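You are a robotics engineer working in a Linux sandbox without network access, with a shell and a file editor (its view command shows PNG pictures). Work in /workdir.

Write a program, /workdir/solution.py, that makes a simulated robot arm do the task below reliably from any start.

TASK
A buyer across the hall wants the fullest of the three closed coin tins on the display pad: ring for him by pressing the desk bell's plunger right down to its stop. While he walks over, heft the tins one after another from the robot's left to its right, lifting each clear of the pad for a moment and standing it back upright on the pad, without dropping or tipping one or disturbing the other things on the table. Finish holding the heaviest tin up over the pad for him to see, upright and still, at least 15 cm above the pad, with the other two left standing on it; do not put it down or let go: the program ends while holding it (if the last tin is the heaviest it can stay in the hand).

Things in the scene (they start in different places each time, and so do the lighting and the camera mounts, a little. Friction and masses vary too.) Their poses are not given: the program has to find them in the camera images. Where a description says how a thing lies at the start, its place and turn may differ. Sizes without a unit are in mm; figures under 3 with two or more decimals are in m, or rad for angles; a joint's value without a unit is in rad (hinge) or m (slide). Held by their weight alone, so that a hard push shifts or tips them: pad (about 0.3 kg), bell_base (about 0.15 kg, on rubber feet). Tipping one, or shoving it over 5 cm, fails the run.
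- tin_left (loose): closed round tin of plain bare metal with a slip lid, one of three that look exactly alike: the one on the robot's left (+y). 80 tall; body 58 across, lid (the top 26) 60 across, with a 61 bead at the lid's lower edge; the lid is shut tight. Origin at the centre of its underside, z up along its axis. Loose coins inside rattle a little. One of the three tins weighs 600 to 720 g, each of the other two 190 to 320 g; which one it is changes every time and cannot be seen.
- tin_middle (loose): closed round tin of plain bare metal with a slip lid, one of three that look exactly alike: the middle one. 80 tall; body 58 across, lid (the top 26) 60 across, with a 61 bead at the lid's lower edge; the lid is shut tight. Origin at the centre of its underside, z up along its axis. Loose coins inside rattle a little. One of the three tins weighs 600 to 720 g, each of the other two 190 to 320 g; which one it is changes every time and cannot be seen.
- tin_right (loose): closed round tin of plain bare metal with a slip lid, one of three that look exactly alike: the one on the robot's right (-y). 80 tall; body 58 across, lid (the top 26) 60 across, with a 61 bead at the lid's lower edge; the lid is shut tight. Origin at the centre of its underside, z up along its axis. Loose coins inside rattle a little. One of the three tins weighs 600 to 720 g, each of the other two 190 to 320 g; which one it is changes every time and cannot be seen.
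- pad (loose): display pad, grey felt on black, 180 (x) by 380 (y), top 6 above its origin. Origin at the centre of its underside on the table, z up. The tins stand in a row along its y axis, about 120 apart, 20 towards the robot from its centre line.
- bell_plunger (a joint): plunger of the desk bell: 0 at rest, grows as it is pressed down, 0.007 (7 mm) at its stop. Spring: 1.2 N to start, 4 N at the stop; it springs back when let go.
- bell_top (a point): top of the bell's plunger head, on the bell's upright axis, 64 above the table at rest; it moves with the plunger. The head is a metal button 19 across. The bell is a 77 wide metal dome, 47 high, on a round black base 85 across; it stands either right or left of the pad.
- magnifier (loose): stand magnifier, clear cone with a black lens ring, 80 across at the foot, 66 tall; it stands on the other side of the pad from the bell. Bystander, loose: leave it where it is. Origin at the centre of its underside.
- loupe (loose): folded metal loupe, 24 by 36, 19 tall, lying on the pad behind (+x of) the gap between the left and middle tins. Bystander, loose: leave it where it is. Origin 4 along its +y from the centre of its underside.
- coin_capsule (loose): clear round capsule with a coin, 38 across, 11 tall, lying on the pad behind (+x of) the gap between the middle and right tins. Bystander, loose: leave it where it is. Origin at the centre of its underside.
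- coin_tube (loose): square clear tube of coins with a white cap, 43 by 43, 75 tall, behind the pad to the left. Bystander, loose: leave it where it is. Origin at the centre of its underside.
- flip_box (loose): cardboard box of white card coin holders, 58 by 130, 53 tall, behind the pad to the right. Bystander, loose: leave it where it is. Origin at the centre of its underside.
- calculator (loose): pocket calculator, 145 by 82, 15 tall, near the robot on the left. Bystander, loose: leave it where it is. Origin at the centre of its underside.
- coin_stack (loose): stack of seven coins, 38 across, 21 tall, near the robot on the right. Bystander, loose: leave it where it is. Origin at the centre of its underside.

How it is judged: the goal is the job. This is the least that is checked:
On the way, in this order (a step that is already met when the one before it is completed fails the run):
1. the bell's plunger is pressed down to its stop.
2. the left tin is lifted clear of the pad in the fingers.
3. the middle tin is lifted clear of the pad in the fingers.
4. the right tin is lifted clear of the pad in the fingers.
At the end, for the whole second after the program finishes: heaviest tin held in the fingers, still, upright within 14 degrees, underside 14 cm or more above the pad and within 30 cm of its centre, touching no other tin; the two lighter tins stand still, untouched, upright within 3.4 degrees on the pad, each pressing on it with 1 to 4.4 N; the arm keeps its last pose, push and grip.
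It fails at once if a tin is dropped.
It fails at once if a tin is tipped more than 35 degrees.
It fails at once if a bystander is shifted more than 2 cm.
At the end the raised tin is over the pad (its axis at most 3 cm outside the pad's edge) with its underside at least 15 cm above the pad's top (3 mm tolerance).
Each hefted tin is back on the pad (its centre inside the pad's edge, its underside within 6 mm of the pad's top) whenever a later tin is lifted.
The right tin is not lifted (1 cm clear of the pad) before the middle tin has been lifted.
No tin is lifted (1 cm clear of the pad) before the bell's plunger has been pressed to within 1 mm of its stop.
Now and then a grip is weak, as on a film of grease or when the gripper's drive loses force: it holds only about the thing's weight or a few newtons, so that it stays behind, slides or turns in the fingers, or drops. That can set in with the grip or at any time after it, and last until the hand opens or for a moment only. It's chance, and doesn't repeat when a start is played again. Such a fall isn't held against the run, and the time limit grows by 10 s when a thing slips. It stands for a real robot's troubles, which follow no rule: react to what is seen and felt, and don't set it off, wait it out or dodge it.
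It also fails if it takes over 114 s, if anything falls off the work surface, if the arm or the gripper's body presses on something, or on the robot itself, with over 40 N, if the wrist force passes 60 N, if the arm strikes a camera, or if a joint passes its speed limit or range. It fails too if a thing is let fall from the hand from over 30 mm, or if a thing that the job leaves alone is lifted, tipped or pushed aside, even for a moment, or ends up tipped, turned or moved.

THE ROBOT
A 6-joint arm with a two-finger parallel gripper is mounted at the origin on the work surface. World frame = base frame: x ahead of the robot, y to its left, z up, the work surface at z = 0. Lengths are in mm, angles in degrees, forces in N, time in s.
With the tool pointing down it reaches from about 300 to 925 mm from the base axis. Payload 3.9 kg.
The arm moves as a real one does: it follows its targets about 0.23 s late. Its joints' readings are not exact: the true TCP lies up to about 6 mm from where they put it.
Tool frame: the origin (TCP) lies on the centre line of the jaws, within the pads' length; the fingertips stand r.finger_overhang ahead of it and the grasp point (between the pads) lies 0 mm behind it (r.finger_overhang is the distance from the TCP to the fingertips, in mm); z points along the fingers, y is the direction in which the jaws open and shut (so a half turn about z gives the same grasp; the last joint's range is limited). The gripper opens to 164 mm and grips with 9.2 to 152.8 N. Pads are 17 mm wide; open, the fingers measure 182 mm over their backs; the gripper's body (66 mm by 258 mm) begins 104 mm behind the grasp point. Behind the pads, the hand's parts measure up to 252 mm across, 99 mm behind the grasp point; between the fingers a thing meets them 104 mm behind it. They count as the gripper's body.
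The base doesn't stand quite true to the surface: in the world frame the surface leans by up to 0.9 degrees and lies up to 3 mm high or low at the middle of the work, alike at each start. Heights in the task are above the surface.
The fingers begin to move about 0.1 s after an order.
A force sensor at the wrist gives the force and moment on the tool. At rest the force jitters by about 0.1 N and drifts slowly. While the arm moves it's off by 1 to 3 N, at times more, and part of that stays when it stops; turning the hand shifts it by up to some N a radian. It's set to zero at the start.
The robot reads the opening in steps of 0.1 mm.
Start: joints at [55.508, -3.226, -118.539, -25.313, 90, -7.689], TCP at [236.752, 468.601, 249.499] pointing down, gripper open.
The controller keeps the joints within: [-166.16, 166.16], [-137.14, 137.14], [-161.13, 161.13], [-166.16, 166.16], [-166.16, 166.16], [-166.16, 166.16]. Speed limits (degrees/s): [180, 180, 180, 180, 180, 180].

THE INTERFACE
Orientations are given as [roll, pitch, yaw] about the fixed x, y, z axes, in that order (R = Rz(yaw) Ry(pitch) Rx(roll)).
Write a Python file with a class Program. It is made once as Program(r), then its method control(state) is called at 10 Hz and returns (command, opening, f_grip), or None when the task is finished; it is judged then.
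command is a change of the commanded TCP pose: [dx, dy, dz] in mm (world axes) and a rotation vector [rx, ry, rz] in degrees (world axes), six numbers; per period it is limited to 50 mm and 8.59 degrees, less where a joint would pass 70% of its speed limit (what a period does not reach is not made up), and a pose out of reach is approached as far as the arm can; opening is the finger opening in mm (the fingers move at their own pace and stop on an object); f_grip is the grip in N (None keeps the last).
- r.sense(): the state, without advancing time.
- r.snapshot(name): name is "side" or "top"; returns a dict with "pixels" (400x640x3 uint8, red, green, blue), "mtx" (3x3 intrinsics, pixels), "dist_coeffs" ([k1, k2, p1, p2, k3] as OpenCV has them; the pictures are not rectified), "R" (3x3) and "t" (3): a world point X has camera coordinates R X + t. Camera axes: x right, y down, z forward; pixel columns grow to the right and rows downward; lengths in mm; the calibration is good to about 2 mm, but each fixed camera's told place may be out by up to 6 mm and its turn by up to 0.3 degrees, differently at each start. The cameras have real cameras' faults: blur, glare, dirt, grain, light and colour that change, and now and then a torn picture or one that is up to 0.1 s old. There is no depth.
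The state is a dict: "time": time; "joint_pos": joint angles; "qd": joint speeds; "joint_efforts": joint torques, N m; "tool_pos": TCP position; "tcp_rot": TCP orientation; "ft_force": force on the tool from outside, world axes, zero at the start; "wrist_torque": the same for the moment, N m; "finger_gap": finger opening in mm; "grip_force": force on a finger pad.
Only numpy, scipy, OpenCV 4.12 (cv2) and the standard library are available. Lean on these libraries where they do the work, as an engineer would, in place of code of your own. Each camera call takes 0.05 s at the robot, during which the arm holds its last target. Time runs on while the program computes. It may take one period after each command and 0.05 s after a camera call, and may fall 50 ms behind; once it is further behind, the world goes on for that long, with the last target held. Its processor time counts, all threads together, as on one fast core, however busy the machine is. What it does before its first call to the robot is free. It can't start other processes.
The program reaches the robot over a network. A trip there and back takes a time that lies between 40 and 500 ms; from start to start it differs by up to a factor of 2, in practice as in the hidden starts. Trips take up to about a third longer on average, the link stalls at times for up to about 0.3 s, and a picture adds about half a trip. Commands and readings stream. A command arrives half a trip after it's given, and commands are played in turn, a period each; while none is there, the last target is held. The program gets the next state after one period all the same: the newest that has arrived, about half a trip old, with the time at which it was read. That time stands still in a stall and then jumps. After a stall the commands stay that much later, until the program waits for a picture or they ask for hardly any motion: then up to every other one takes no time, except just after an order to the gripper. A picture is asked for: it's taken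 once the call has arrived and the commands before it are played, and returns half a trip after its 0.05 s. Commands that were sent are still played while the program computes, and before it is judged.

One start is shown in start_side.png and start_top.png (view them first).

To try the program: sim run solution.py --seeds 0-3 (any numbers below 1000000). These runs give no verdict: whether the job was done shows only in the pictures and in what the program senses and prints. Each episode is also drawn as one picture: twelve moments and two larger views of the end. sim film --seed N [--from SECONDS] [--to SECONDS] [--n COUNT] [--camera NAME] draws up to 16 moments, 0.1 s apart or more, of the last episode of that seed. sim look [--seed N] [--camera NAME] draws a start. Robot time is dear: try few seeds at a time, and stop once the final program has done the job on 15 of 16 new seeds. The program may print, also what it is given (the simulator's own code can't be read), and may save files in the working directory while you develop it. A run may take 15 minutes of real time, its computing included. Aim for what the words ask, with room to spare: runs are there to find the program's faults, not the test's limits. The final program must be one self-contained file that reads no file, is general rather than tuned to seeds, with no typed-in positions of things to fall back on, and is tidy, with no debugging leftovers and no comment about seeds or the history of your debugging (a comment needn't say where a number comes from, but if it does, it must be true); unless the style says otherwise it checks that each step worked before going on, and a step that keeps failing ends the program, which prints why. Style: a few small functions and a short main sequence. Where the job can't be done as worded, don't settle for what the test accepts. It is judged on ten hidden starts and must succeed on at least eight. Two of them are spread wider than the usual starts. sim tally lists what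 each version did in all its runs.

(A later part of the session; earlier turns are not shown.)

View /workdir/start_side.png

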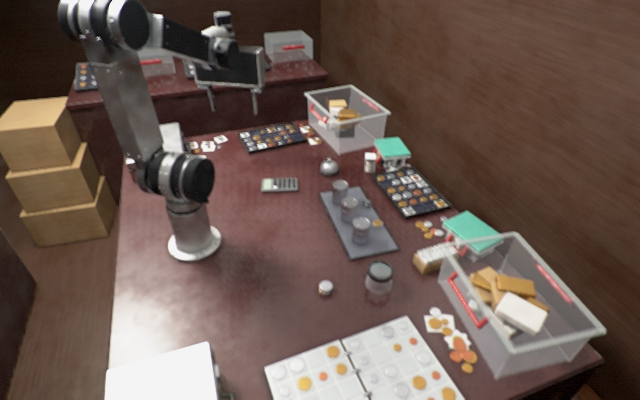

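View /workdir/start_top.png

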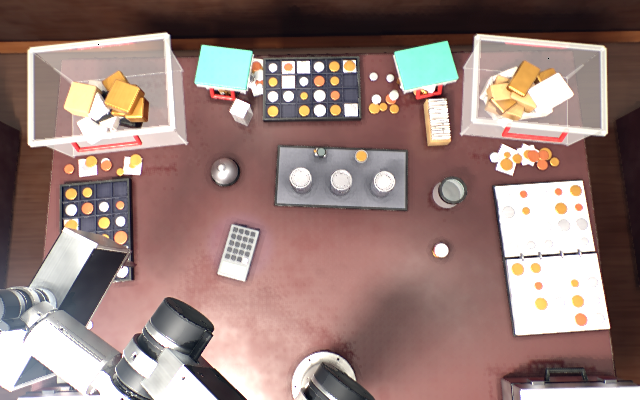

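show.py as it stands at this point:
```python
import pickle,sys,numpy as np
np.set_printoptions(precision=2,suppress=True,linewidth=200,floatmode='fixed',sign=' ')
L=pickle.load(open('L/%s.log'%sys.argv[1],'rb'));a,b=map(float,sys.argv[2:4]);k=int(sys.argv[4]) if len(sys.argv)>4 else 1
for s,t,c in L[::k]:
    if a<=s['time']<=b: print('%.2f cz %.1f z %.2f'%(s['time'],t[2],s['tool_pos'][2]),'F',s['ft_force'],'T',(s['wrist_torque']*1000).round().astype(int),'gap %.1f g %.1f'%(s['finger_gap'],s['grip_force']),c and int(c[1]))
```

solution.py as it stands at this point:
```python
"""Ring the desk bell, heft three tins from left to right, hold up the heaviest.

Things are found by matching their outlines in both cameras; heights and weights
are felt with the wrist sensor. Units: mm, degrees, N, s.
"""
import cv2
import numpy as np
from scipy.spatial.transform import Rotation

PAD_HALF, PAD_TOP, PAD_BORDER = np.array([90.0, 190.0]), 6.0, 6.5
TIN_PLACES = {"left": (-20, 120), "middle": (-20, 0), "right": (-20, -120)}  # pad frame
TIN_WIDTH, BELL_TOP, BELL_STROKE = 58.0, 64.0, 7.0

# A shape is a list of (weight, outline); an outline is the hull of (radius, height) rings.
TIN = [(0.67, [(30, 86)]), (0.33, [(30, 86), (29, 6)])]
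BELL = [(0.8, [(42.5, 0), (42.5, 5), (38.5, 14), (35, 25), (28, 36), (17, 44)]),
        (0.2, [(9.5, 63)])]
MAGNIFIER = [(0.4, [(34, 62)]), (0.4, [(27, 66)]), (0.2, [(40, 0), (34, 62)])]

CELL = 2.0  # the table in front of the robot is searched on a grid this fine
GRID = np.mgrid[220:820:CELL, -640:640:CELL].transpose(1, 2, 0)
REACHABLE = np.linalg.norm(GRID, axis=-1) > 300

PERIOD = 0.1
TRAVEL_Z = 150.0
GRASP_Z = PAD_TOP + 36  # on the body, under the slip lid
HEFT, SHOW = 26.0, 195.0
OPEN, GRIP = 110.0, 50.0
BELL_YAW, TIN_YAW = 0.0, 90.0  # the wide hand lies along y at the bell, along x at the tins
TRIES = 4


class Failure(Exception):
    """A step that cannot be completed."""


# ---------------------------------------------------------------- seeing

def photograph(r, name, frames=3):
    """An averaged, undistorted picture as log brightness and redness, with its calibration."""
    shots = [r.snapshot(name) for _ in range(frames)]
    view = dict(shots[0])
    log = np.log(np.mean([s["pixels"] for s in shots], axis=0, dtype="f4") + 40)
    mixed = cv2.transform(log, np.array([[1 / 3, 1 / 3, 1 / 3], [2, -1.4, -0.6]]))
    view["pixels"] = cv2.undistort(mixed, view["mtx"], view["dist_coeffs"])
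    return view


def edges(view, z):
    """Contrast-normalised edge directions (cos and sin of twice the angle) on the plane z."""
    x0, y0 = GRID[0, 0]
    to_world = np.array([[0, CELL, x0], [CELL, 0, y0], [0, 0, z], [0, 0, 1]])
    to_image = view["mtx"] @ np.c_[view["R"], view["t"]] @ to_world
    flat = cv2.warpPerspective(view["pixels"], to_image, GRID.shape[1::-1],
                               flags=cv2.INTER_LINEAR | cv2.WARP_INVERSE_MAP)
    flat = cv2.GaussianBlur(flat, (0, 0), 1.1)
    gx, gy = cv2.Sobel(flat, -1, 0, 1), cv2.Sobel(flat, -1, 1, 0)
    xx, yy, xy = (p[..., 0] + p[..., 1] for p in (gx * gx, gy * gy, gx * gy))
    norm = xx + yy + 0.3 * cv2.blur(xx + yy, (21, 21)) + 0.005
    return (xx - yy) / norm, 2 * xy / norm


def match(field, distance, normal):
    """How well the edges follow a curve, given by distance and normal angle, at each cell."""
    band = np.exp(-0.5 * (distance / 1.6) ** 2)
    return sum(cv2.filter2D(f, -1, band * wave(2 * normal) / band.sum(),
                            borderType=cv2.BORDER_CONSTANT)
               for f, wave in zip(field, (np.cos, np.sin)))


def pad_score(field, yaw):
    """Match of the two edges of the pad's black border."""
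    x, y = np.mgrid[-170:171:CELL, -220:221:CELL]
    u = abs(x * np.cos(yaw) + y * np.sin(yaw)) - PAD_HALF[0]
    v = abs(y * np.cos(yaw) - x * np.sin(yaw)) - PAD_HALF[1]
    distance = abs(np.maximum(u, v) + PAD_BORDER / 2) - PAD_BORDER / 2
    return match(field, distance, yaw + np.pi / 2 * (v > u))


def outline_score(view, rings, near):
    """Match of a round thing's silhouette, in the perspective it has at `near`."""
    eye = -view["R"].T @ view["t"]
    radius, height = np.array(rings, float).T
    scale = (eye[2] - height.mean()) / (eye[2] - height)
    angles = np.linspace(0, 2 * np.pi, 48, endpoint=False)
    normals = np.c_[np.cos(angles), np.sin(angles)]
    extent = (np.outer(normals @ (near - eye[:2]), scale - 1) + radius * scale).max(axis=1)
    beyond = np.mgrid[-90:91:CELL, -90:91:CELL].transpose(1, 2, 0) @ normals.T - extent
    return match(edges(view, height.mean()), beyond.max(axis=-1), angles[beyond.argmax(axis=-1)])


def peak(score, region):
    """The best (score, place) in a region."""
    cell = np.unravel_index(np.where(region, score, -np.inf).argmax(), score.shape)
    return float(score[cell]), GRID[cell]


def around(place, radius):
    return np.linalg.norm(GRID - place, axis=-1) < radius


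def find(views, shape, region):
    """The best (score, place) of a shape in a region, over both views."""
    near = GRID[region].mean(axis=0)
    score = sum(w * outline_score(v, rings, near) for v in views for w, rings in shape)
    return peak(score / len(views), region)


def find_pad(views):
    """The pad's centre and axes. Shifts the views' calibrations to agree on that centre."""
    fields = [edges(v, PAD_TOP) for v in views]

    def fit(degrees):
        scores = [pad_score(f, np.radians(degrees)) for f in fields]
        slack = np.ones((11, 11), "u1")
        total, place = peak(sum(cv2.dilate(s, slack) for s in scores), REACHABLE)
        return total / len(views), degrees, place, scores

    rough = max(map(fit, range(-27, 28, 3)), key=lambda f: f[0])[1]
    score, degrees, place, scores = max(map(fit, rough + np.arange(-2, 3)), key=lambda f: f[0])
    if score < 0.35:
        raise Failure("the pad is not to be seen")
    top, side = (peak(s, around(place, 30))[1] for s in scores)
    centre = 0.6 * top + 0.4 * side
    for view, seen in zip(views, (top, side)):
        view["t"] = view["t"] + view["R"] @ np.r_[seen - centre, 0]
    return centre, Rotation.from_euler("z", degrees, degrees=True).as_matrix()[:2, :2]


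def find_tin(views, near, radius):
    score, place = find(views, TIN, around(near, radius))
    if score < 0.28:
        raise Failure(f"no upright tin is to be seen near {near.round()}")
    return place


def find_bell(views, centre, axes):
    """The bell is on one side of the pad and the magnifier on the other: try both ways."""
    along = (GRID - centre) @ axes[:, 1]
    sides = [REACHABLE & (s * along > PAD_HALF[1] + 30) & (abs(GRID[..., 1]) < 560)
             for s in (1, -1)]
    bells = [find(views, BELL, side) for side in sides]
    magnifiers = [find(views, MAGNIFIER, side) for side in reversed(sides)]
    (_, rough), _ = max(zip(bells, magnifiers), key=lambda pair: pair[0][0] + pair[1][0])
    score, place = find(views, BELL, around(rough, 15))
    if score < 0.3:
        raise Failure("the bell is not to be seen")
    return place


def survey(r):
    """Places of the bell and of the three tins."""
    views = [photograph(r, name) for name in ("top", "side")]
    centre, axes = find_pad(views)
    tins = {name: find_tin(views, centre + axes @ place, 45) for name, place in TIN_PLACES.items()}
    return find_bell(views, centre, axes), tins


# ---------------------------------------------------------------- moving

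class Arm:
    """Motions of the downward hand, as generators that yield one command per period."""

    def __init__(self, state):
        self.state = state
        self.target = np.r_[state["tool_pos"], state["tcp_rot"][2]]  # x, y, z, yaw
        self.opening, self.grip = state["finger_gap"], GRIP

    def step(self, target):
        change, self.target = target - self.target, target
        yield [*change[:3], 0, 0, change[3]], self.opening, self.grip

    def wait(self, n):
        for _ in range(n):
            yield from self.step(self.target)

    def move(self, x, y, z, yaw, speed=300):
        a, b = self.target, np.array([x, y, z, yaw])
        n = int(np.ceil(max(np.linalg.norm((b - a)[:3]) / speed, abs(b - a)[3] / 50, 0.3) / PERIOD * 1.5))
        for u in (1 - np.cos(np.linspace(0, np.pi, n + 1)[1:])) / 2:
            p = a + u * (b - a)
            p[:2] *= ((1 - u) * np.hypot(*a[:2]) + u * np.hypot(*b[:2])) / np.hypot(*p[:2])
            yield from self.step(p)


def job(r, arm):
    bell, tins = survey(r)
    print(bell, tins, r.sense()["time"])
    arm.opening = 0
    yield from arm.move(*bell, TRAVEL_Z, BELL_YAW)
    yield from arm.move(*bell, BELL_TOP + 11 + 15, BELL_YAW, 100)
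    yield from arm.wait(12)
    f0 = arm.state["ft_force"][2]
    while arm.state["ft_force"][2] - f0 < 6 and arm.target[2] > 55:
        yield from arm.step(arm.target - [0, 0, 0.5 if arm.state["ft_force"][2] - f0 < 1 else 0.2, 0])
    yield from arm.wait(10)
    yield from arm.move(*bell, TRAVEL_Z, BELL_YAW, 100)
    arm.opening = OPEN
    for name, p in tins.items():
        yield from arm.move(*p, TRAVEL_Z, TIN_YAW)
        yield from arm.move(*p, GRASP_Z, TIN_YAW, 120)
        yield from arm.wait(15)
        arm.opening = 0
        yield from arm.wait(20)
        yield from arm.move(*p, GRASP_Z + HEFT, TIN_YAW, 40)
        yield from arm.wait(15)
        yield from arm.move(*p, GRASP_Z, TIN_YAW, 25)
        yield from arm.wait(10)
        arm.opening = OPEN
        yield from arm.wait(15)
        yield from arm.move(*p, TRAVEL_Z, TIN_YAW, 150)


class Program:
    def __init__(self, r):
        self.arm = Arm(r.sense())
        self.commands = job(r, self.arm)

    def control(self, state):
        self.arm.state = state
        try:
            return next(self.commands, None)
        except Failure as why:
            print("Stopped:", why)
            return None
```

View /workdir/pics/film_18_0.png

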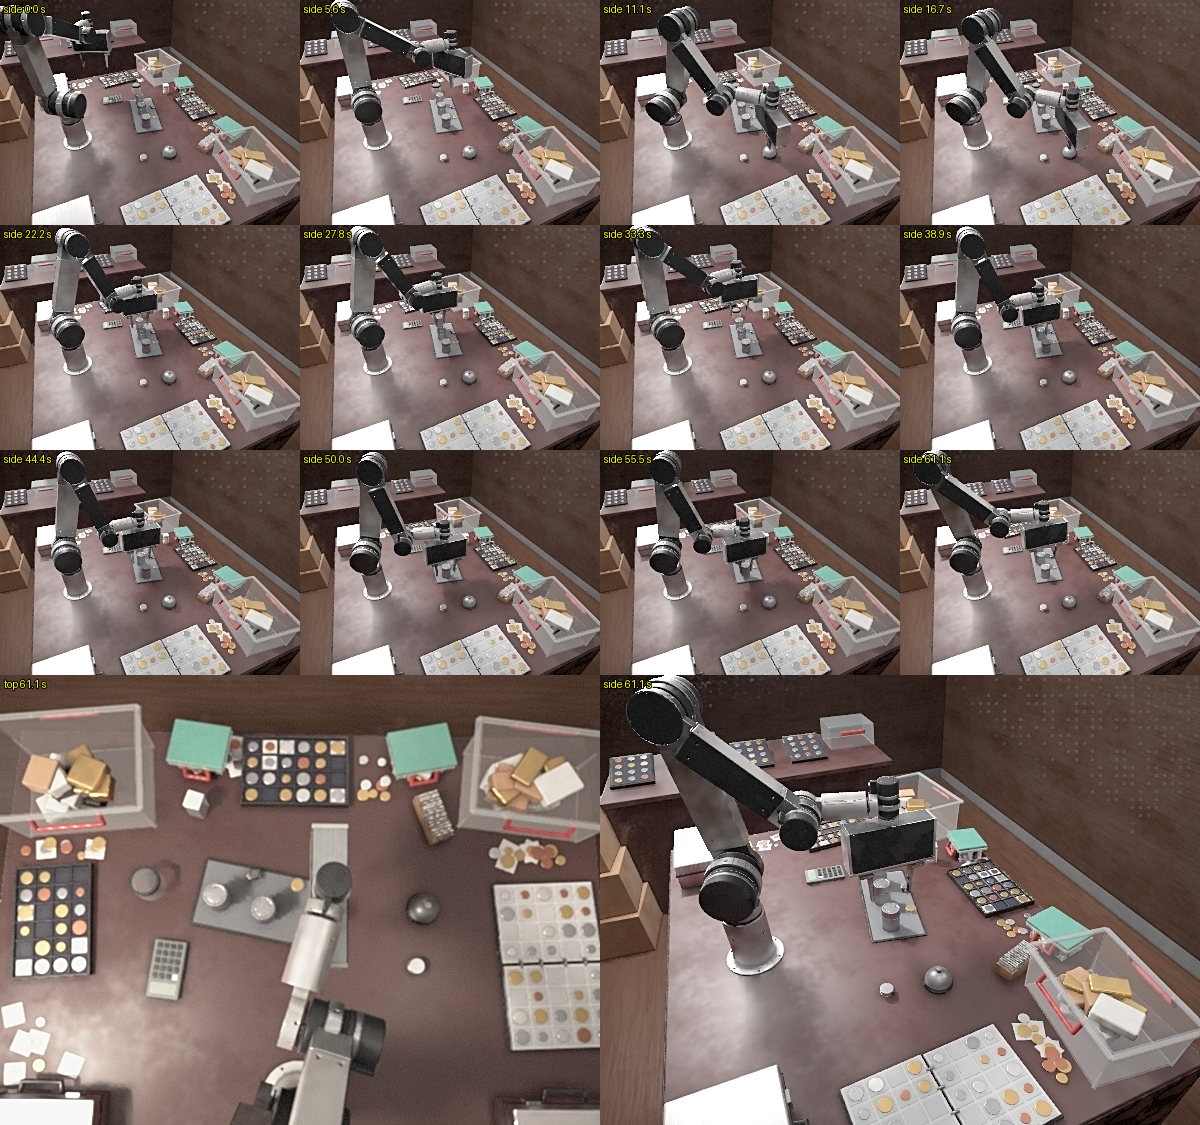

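```bash
cd /workdir; python3 - <<'E'
s=open('solution.py').read()
head=s[:s.index('# ---------------------------------------------------------------- moving')]
head=head.replace('''PERIOD = 0.1
TRAVEL_Z = 150.0
GRASP_Z = PAD_TOP + 36  # on the body, under the slip lid
HEFT, SHOW = 26.0, 195.0
OPEN, GRIP = 110.0, 50.0
''','''PERIOD = 0.1
TRAVEL_Z = 150.0
GRASP_Z = PAD_TOP + 36  # on the tin's body, under the slip lid
HEFT, CLEAR, SHOW = 25.0, 15.0, 190.0  # lift to weigh, least lift that counts, final lift
OPEN, GRIP = 110.0, 40.0
MIN_WEIGHT, HEAVY = 1.2, 4.5  # below any tin's weight; between the light tins and the full one
''')
head=head.replace('''def find_tin(views, near, radius):
    score, place = find(views, TIN, around(near, radius))''','''def find_tin(views, near):
    score, place = find(views, TIN, around(near, 55))''')
head=head[:head.index('def survey(r)')]+'''def look(r):
    """Both cameras' views, and the pad's centre and axes in them."""
    views = [photograph(r, name) for name in ("top", "side")]
    return views, *find_pad(views)


def survey(r):
    """The bell's place and the three tins' places."""
    for _ in range(TRIES):
        try:
            views, centre, axes = look(r)
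            tins = {name: find_tin(views, centre + axes @ at) for name, at in TIN_PLACES.items()}
            return find_bell(views, centre, axes), tins
        except Failure as why:
            failure = why
    raise failure


'''
tail='''# ---------------------------------------------------------------- moving

class Arm:
    """Motions of the downward hand, as generators that yield one command per period."""

    def __init__(self, state):
        self.state = state
        self.target = np.r_[state["tool_pos"], state["tcp_rot"][2]]  # x, y, z, yaw
        self.home = self.target.copy()  # out of the cameras' way
        self.opening = state["finger_gap"]

    z = property(lambda self: self.state["tool_pos"][2])
    push = property(lambda self: self.state["ft_force"][2])
    gap = property(lambda self: self.state["finger_gap"])

    def step(self, change=(0, 0, 0, 0)):
        self.target = self.target + change
        yield [*change[:3], 0, 0, change[3]], self.opening, GRIP

    def wait_for(self, done, seconds=3.0):
        """Hold still until done() or the time is up; tells which."""
        for _ in range(round(seconds / PERIOD)):
            if done():
                return True
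            yield from self.step()
        return False

    def move(self, x, y, z, yaw, speed=300, stop=lambda: False):
        """A smooth move, curved round the base; cut short by stop()."""
        a, b = self.target, np.array([x, y, z, yaw])
        seconds = max(np.linalg.norm((b - a)[:3]) / speed, abs(b - a)[3] / 70, 0.2)
        for u in (1 - np.cos(np.linspace(0, np.pi, 2 + int(1.5 * seconds / PERIOD))[1:])) / 2:
            if stop():
                return
            p = a + u * (b - a)
            p[:2] *= ((1 - u) * np.hypot(*a[:2]) + u * np.hypot(*b[:2])) / np.hypot(*p[:2])
            yield from self.step(p - self.target)

    def move_z(self, z, speed=150, stop=lambda: False):
        yield from self.move(*self.target[:2], z, self.target[3], speed, stop)

    def go_over(self, place, yaw):
        if self.target[2] < TRAVEL_Z - 1:
            yield from self.move_z(TRAVEL_Z)
        yield from self.move(*place, TRAVEL_Z, yaw)

    def settle(self):
        def arrived():
            error = np.linalg.norm(self.state["tool_pos"] - self.target[:3])
            return error < 2.5 and abs(self.state["qd"]).max() < 0.3
        if not (yield from self.wait_for(arrived)):
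            raise Failure(f"the arm did not come to rest at {self.target[:3].round()}")

    def rest_force(self):
        """The upward force on the hand, averaged once the arm is at rest."""
        yield from self.settle()
        readings = {}
        while len(readings) < 4:
            yield from self.step()
            readings[self.state["time"]] = self.push
        return np.mean(list(readings.values()))

    def feel_down(self, force, floor, lead):
        """Sink until the upward force passes `force`; gives the height then, or None at `floor`.

        The target stays within `lead` of the measured height, which bounds the contact
        force however late the readings are.
        """
        while self.push < force and self.target[2] > floor + 1e-6:
            z = max(self.target[2] - lead / 4, self.z - lead, floor)
            yield from self.step((0, 0, min(z - self.target[2], -0.02), 0))
        touched = yield from self.wait_for(lambda: self.push >= force, 1.0)
        return self.z if touched else None

    def open(self):
        self.opening = OPEN
        if not (yield from self.wait_for(lambda: self.gap > TIN_WIDTH + 25)):
            raise Failure("the fingers do not open")

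    def close(self):
        """Close until the fingers stand still; tells whether a tin is between them."""
        self.opening = 0
        yield from self.wait_for(lambda: self.gap < TIN_WIDTH + 5)
        yield from self.wait_for(lambda: False, 0.5)
        return abs(self.gap - TIN_WIDTH) < 5


# ---------------------------------------------------------------- the job

def ring(arm, bell, overhang):
    """Press with shut fingertips until the plunger's soft stroke ends in its hard stop."""
    top = BELL_TOP + overhang
    arm.opening = 0
    yield from arm.go_over(bell, BELL_YAW)
    for shift in ((0, 0), (13, 0), (-13, 0), (0, 13), (0, -13)):
        yield from arm.move(*(bell + shift), top + 14, BELL_YAW, 100)
        tare = yield from arm.rest_force()
        touch = yield from arm.feel_down(tare + 1.2, top - 14, lead=3.5)
        stop = touch and (yield from arm.feel_down(tare + 8, touch - BELL_STROKE - 5, lead=1.8))
        yield from arm.wait_for(lambda: False, 0.3)
        yield from arm.move_z(top + 14, 60)
        if stop and touch - stop > BELL_STROKE / 2:
            print(f"bell rung, {touch - stop:.1f} mm of stroke felt")
            return
        print("missed the bell's plunger")
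    raise Failure("the bell's plunger was not pressed to its stop")


def lift(arm, place):
    """Grip the tin at `place` and lift it a little. Gives the empty hand's force and the
    tin's weight, or None if no tin is there."""
    if np.linalg.norm(arm.target[:2] - place) > 1:
        arm.opening = OPEN
        yield from arm.go_over(place, TIN_YAW)
    yield from arm.open()
    yield from arm.move_z(GRASP_Z)
    tare = yield from arm.rest_force()
    if not (yield from arm.close()):
        return None
    yield from arm.move_z(GRASP_Z + HEFT, 50)
    return tare, tare - (yield from arm.rest_force())


def set_down(arm, tare):
    """Stand the tin on the pad by feel and let go. Gives the height it had hung at."""
    start = arm.z
    touch = yield from arm.feel_down(tare + 0.7, GRASP_Z - 1, lead=4)
    if touch:
        yield from arm.step((0, 0, touch - 0.3 - arm.target[2], 0))
    yield from arm.open()
    return start - touch if touch else 0.0


def find_again(r, arm, place):
    """Clear the cameras' view and find a tin that is not where it was."""
    yield from arm.open()
    yield from arm.go_over(arm.home[:2], arm.home[3])
    yield from arm.settle()
    return find_tin(look(r)[0], place)


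def heft(r, arm, tins, name):
    """Weigh a tin. It counts only if the tin proves to have hung clear of the pad."""
    for _ in range(TRIES):
        held = yield from lift(arm, tins[name])
        if held:
            tare, weight = held
            clearance = yield from set_down(arm, tare)
            print(f"{name} tin: {weight:.1f} N, {clearance:.0f} mm above the pad")
            if weight > MIN_WEIGHT and clearance > CLEAR:
                return weight
        else:
            tins[name] = yield from find_again(r, arm, tins[name])
    raise Failure(f"the {name} tin could not be lifted")


def show(r, arm, tins, name):
    """Hold the tin high and still; if it slips, stand it down and take a fresh grip."""
    def slipped():
        return abs(arm.gap - width) > 0.8 or arm.state["grip_force"] < GRIP / 2

    for _ in range(TRIES):
        held = yield from lift(arm, tins[name])
        if held:
            (tare, weight), width = held, arm.gap
            if weight > HEAVY and width < TIN_WIDTH + 1.5:
                yield from arm.move_z(GRASP_Z + SHOW, 100, stop=slipped)
                if not (yield from arm.wait_for(slipped, 1.2)):
                    if tare - (yield from arm.rest_force()) > HEAVY - 1 and not slipped():
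                        print(f"holding up the {name} tin")
                        return
            print(f"the {name} tin slipped")
            if arm.gap > TIN_WIDTH - 5:
                yield from arm.move_z(min(arm.target[2], GRASP_Z + 62))
                yield from arm.settle()
            if arm.gap > TIN_WIDTH - 5:
                yield from set_down(arm, tare)
                continue
        tins[name] = yield from find_again(r, arm, tins[name])
    raise Failure(f"the {name} tin could not be held up")


def job(r, arm):
    bell, tins = survey(r)
    yield from ring(arm, bell, r.finger_overhang)
    weights = {}
    for name in tins:
        weights[name] = yield from heft(r, arm, tins, name)
    heaviest = max(weights, key=weights.get)
    if weights[heaviest] < HEAVY:
        raise Failure("none of the tins feels like the full one")
    yield from show(r, arm, tins, heaviest)


class Program:
    def __init__(self, r):
        self.arm = Arm(r.sense())
        self.commands = job(r, self.arm)

    def control(self, state):
        self.arm.state = state
        try:
            return next(self.commands, None)
        except Failure as why:
            print("Stopped:", why)
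            return None
'''
open('solution.py','w').write(head+tail)
E
cat solution.py wrap.txt > dev.py; sim run dev.py --seeds 16-19
```

```text
seed 16: ran (65.6 s, 1.8 s of it while the program computed)
  peaks (forces smoothed over 0.04 s; joint_speed as a share of its limit): {'wrist_N': 19.71, 'joint_speed': 0.53}
  printed:
    log 4431793733
    bell rung, 7.1 mm of stroke felt
    left tin: 6.5 N, 25 mm above the pad
    middle tin: 2.3 N, 26 mm above the pad
    right tin: 2.3 N, 25 mm above the pad
    holding up the left tin
seed 17: ran (13.47 s, 1.71 s of it while the program computed)
  peaks (forces smoothed over 0.04 s; joint_speed as a share of its limit): {'wrist_N': 2.7, 'joint_speed': 0.28}
  printed:
    log 4431787829
    Stopped: the arm did not come to rest at [ 422. -408.   89.]
seed 18: ran (66.3 s, 1.88 s of it while the program computed)
  peaks (forces smoothed over 0.04 s; joint_speed as a share of its limit): {'wrist_N': 16.06, 'joint_speed': 0.25}
  printed:
    log 4431723605
    bell rung, 6.2 mm of stroke felt
    left tin: 2.9 N, 25 mm above the pad
    middle tin: 2.6 N, 25 mm above the pad
    right tin: 6.3 N, 25 mm above the pad
    holding up the right tin
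seed 19: ran (66.87 s, 1.78 s of it while the program computed)
  peaks (forces smoothed over 0.04 s; joint_speed as a share of its limit): {'wrist_N': 22.17, 'joint_speed': 0.46}
  printed:
    log 4431798825
    bell rung, 6.0 mm of stroke felt
    left tin: 7.0 N, 25 mm above the pad
    middle tin: 2.5 N, 25 mm above the pad
    right tin: 2.3 N, 25 mm above the pad
    holding up the left tin
seed 16 drawn, picture: /workdir/pics/film_22_16.png
seed 17 drawn, picture: /workdir/pics/film_22_17.png
seed 18 drawn, picture: /workdir/pics/film_22_18.png
seed 19 drawn, picture: /workdir/pics/film_22_19.png
4 run
```

```bash
cd /workdir; python3 - <<'E'
import pickle,numpy as np
np.set_printoptions(precision=2,suppress=True,linewidth=200)
L=pickle.load(open('L/4431787829.log','rb'))
for s,t,c in L[:3]+L[3::4]: print('%.2f'%s['time'],t,s['tool_pos'],s['tcp_rot'],abs(s['qd']).max().round(2),s['joint_pos'])
E
```

View /workdir/pics/film_22_16.png

```text
0.00 [237.27 468.23 249.07  63.12] [236.65 468.46 249.19] [-179.99    0.05   63.19] 0.1 [  55.51   -3.21 -118.54  -25.29   90.     -7.69]
3.44 [239.12 467.53 248.73  62.9 ] [236.69 468.5  249.26] [-179.99    0.04   63.19] 0.06 [  55.51   -3.21 -118.54  -25.29   90.     -7.69]
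3.54 [242.24 466.32 248.15  62.53] [236.69 468.49 249.26] [-179.99    0.04   63.2 ] 0.1 [  55.51   -3.21 -118.54  -25.29   90.     -7.69]
3.60 [246.65 464.58 247.35  62.02] [236.68 468.49 249.23] [-179.99    0.04   63.2 ] 0.08 [  55.51   -3.21 -118.54  -25.29   90.     -7.69]
4.04 [278.34 450.28 241.97  58.59] [243.78 466.21 248.75] [179.99  -0.05  62.41] 4.7 [  54.72   -3.04 -118.54  -25.54   90.     -7.69]
4.42 [336.02 415.93 233.45  53.16] [268.94 455.22 244.14] [180.    -0.02  59.59] 11.04 [  51.79   -2.36 -118.7   -26.37   90.     -7.8 ]
4.85 [421.14 340.57 222.41  46.13] [323.47 424.59 235.68] [-180.     -0.     54.35] 20.94 [  45.14   -1.05 -118.97  -27.92   90.     -9.21]
5.25 [512.97 197.26 209.69  38.03] [401.81 361.19 225.39] [-180.     -0.01   47.79] 33.62 [  34.48    0.61 -119.21  -29.83   90.    -13.31]
5.64 [558.03   0.54 196.21  29.44] [493.07 238.74 213.35] [180.    -0.01  40.11] 47.51 [  18.47    2.58 -119.42  -32.02   90.    -21.64]
5.92 [ 538.85 -174.24  182.99   21.02] [542.22 111.47 204.05] [179.99  -0.01  34.11] 51.01 [   4.33    4.12 -119.54  -33.67   90.    -29.78]
6.42 [ 496.11 -288.37  170.99   13.38] [ 551.31 -110.08  188.43] [179.98   0.    24.1 ] 39.19 [ -18.46    6.63 -119.76  -36.4    89.99  -42.56]
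6.85 [ 459.13 -354.42  161.12    7.09] [ 511.38 -250.58  175.48] [179.99   0.01  15.84] 28.25 [ -33.18    8.78 -119.81  -38.59   89.99  -49.02]
7.25 [ 435.   -390.27  154.11    2.62] [ 470.31 -331.07  164.31] [-179.96    0.05    9.07] 17.17 [ -42.15   10.59 -119.81  -40.34   89.99  -51.22]
7.62 [ 423.42 -406.11  150.46    0.29] [ 443.08 -374.02  156.89] [-179.98    0.03    4.32] 9.81 [ -47.12   11.9  -119.7   -41.56   89.99  -51.44]
8.02 [ 422.   -408.    144.18    0.  ] [ 426.92 -397.19  152.23] [180.     0.01   1.13] 4.3 [ -49.84   12.76 -119.58  -42.33   89.99  -50.98]
8.45 [ 422.   -408.    110.07    0.  ] [ 422.43 -405.11  149.42] [179.9   -0.08   0.06] 5.17 [ -50.69   13.28 -119.6   -43.01   90.    -50.75]
8.85 [ 422. -408.   89.    0.] [ 421.65 -404.79  122.6 ] [180.    -0.01   0.01] 15.92 [ -50.73   16.21 -121.45  -47.67   90.    -50.74]
9.23 [ 422. -408.   89.    0.] [ 421.41 -404.55   94.6 ] [-179.98    0.02    0.  ] 7.14 [ -50.74   19.62 -123.1   -52.69   90.    -50.74]
9.65 [ 422. -408.   89.    0.] [ 421.49 -404.66   89.79] [179.99  -0.01   0.  ] 0.31 [ -50.74   20.26 -123.37  -53.64   90.    -50.74]
10.04 [ 422. -408.   89.    0.] [ 421.45 -404.63   89.55] [180.  -0.   0.] 0.05 [ -50.74   20.28 -123.38  -53.66   90.    -50.74]
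10.44 [ 422. -408.   89.    0.] [ 421.45 -404.6    89.51] [-180.    0.   -0.] 0.08 [ -50.74   20.29 -123.38  -53.66   90.    -50.74]
10.82 [ 422. -408.   89.    0.] [ 421.47 -404.61   89.55] [180.    -0.     0.01] 0.07 [ -50.74   20.28 -123.38  -53.66   90.    -50.74]
11.24 [ 422. -408.   89.    0.] [ 421.43 -404.59   89.5 ] [-180.    0.    0.] 0.05 [ -50.74   20.29 -123.38  -53.66   90.    -50.74]
11.63 [ 422. -408.   89.    0.] [ 421.43 -404.6    89.49] [-180.    0.    0.] 0.04 [ -50.74   20.29 -123.38  -53.66   90.    -50.74]
```

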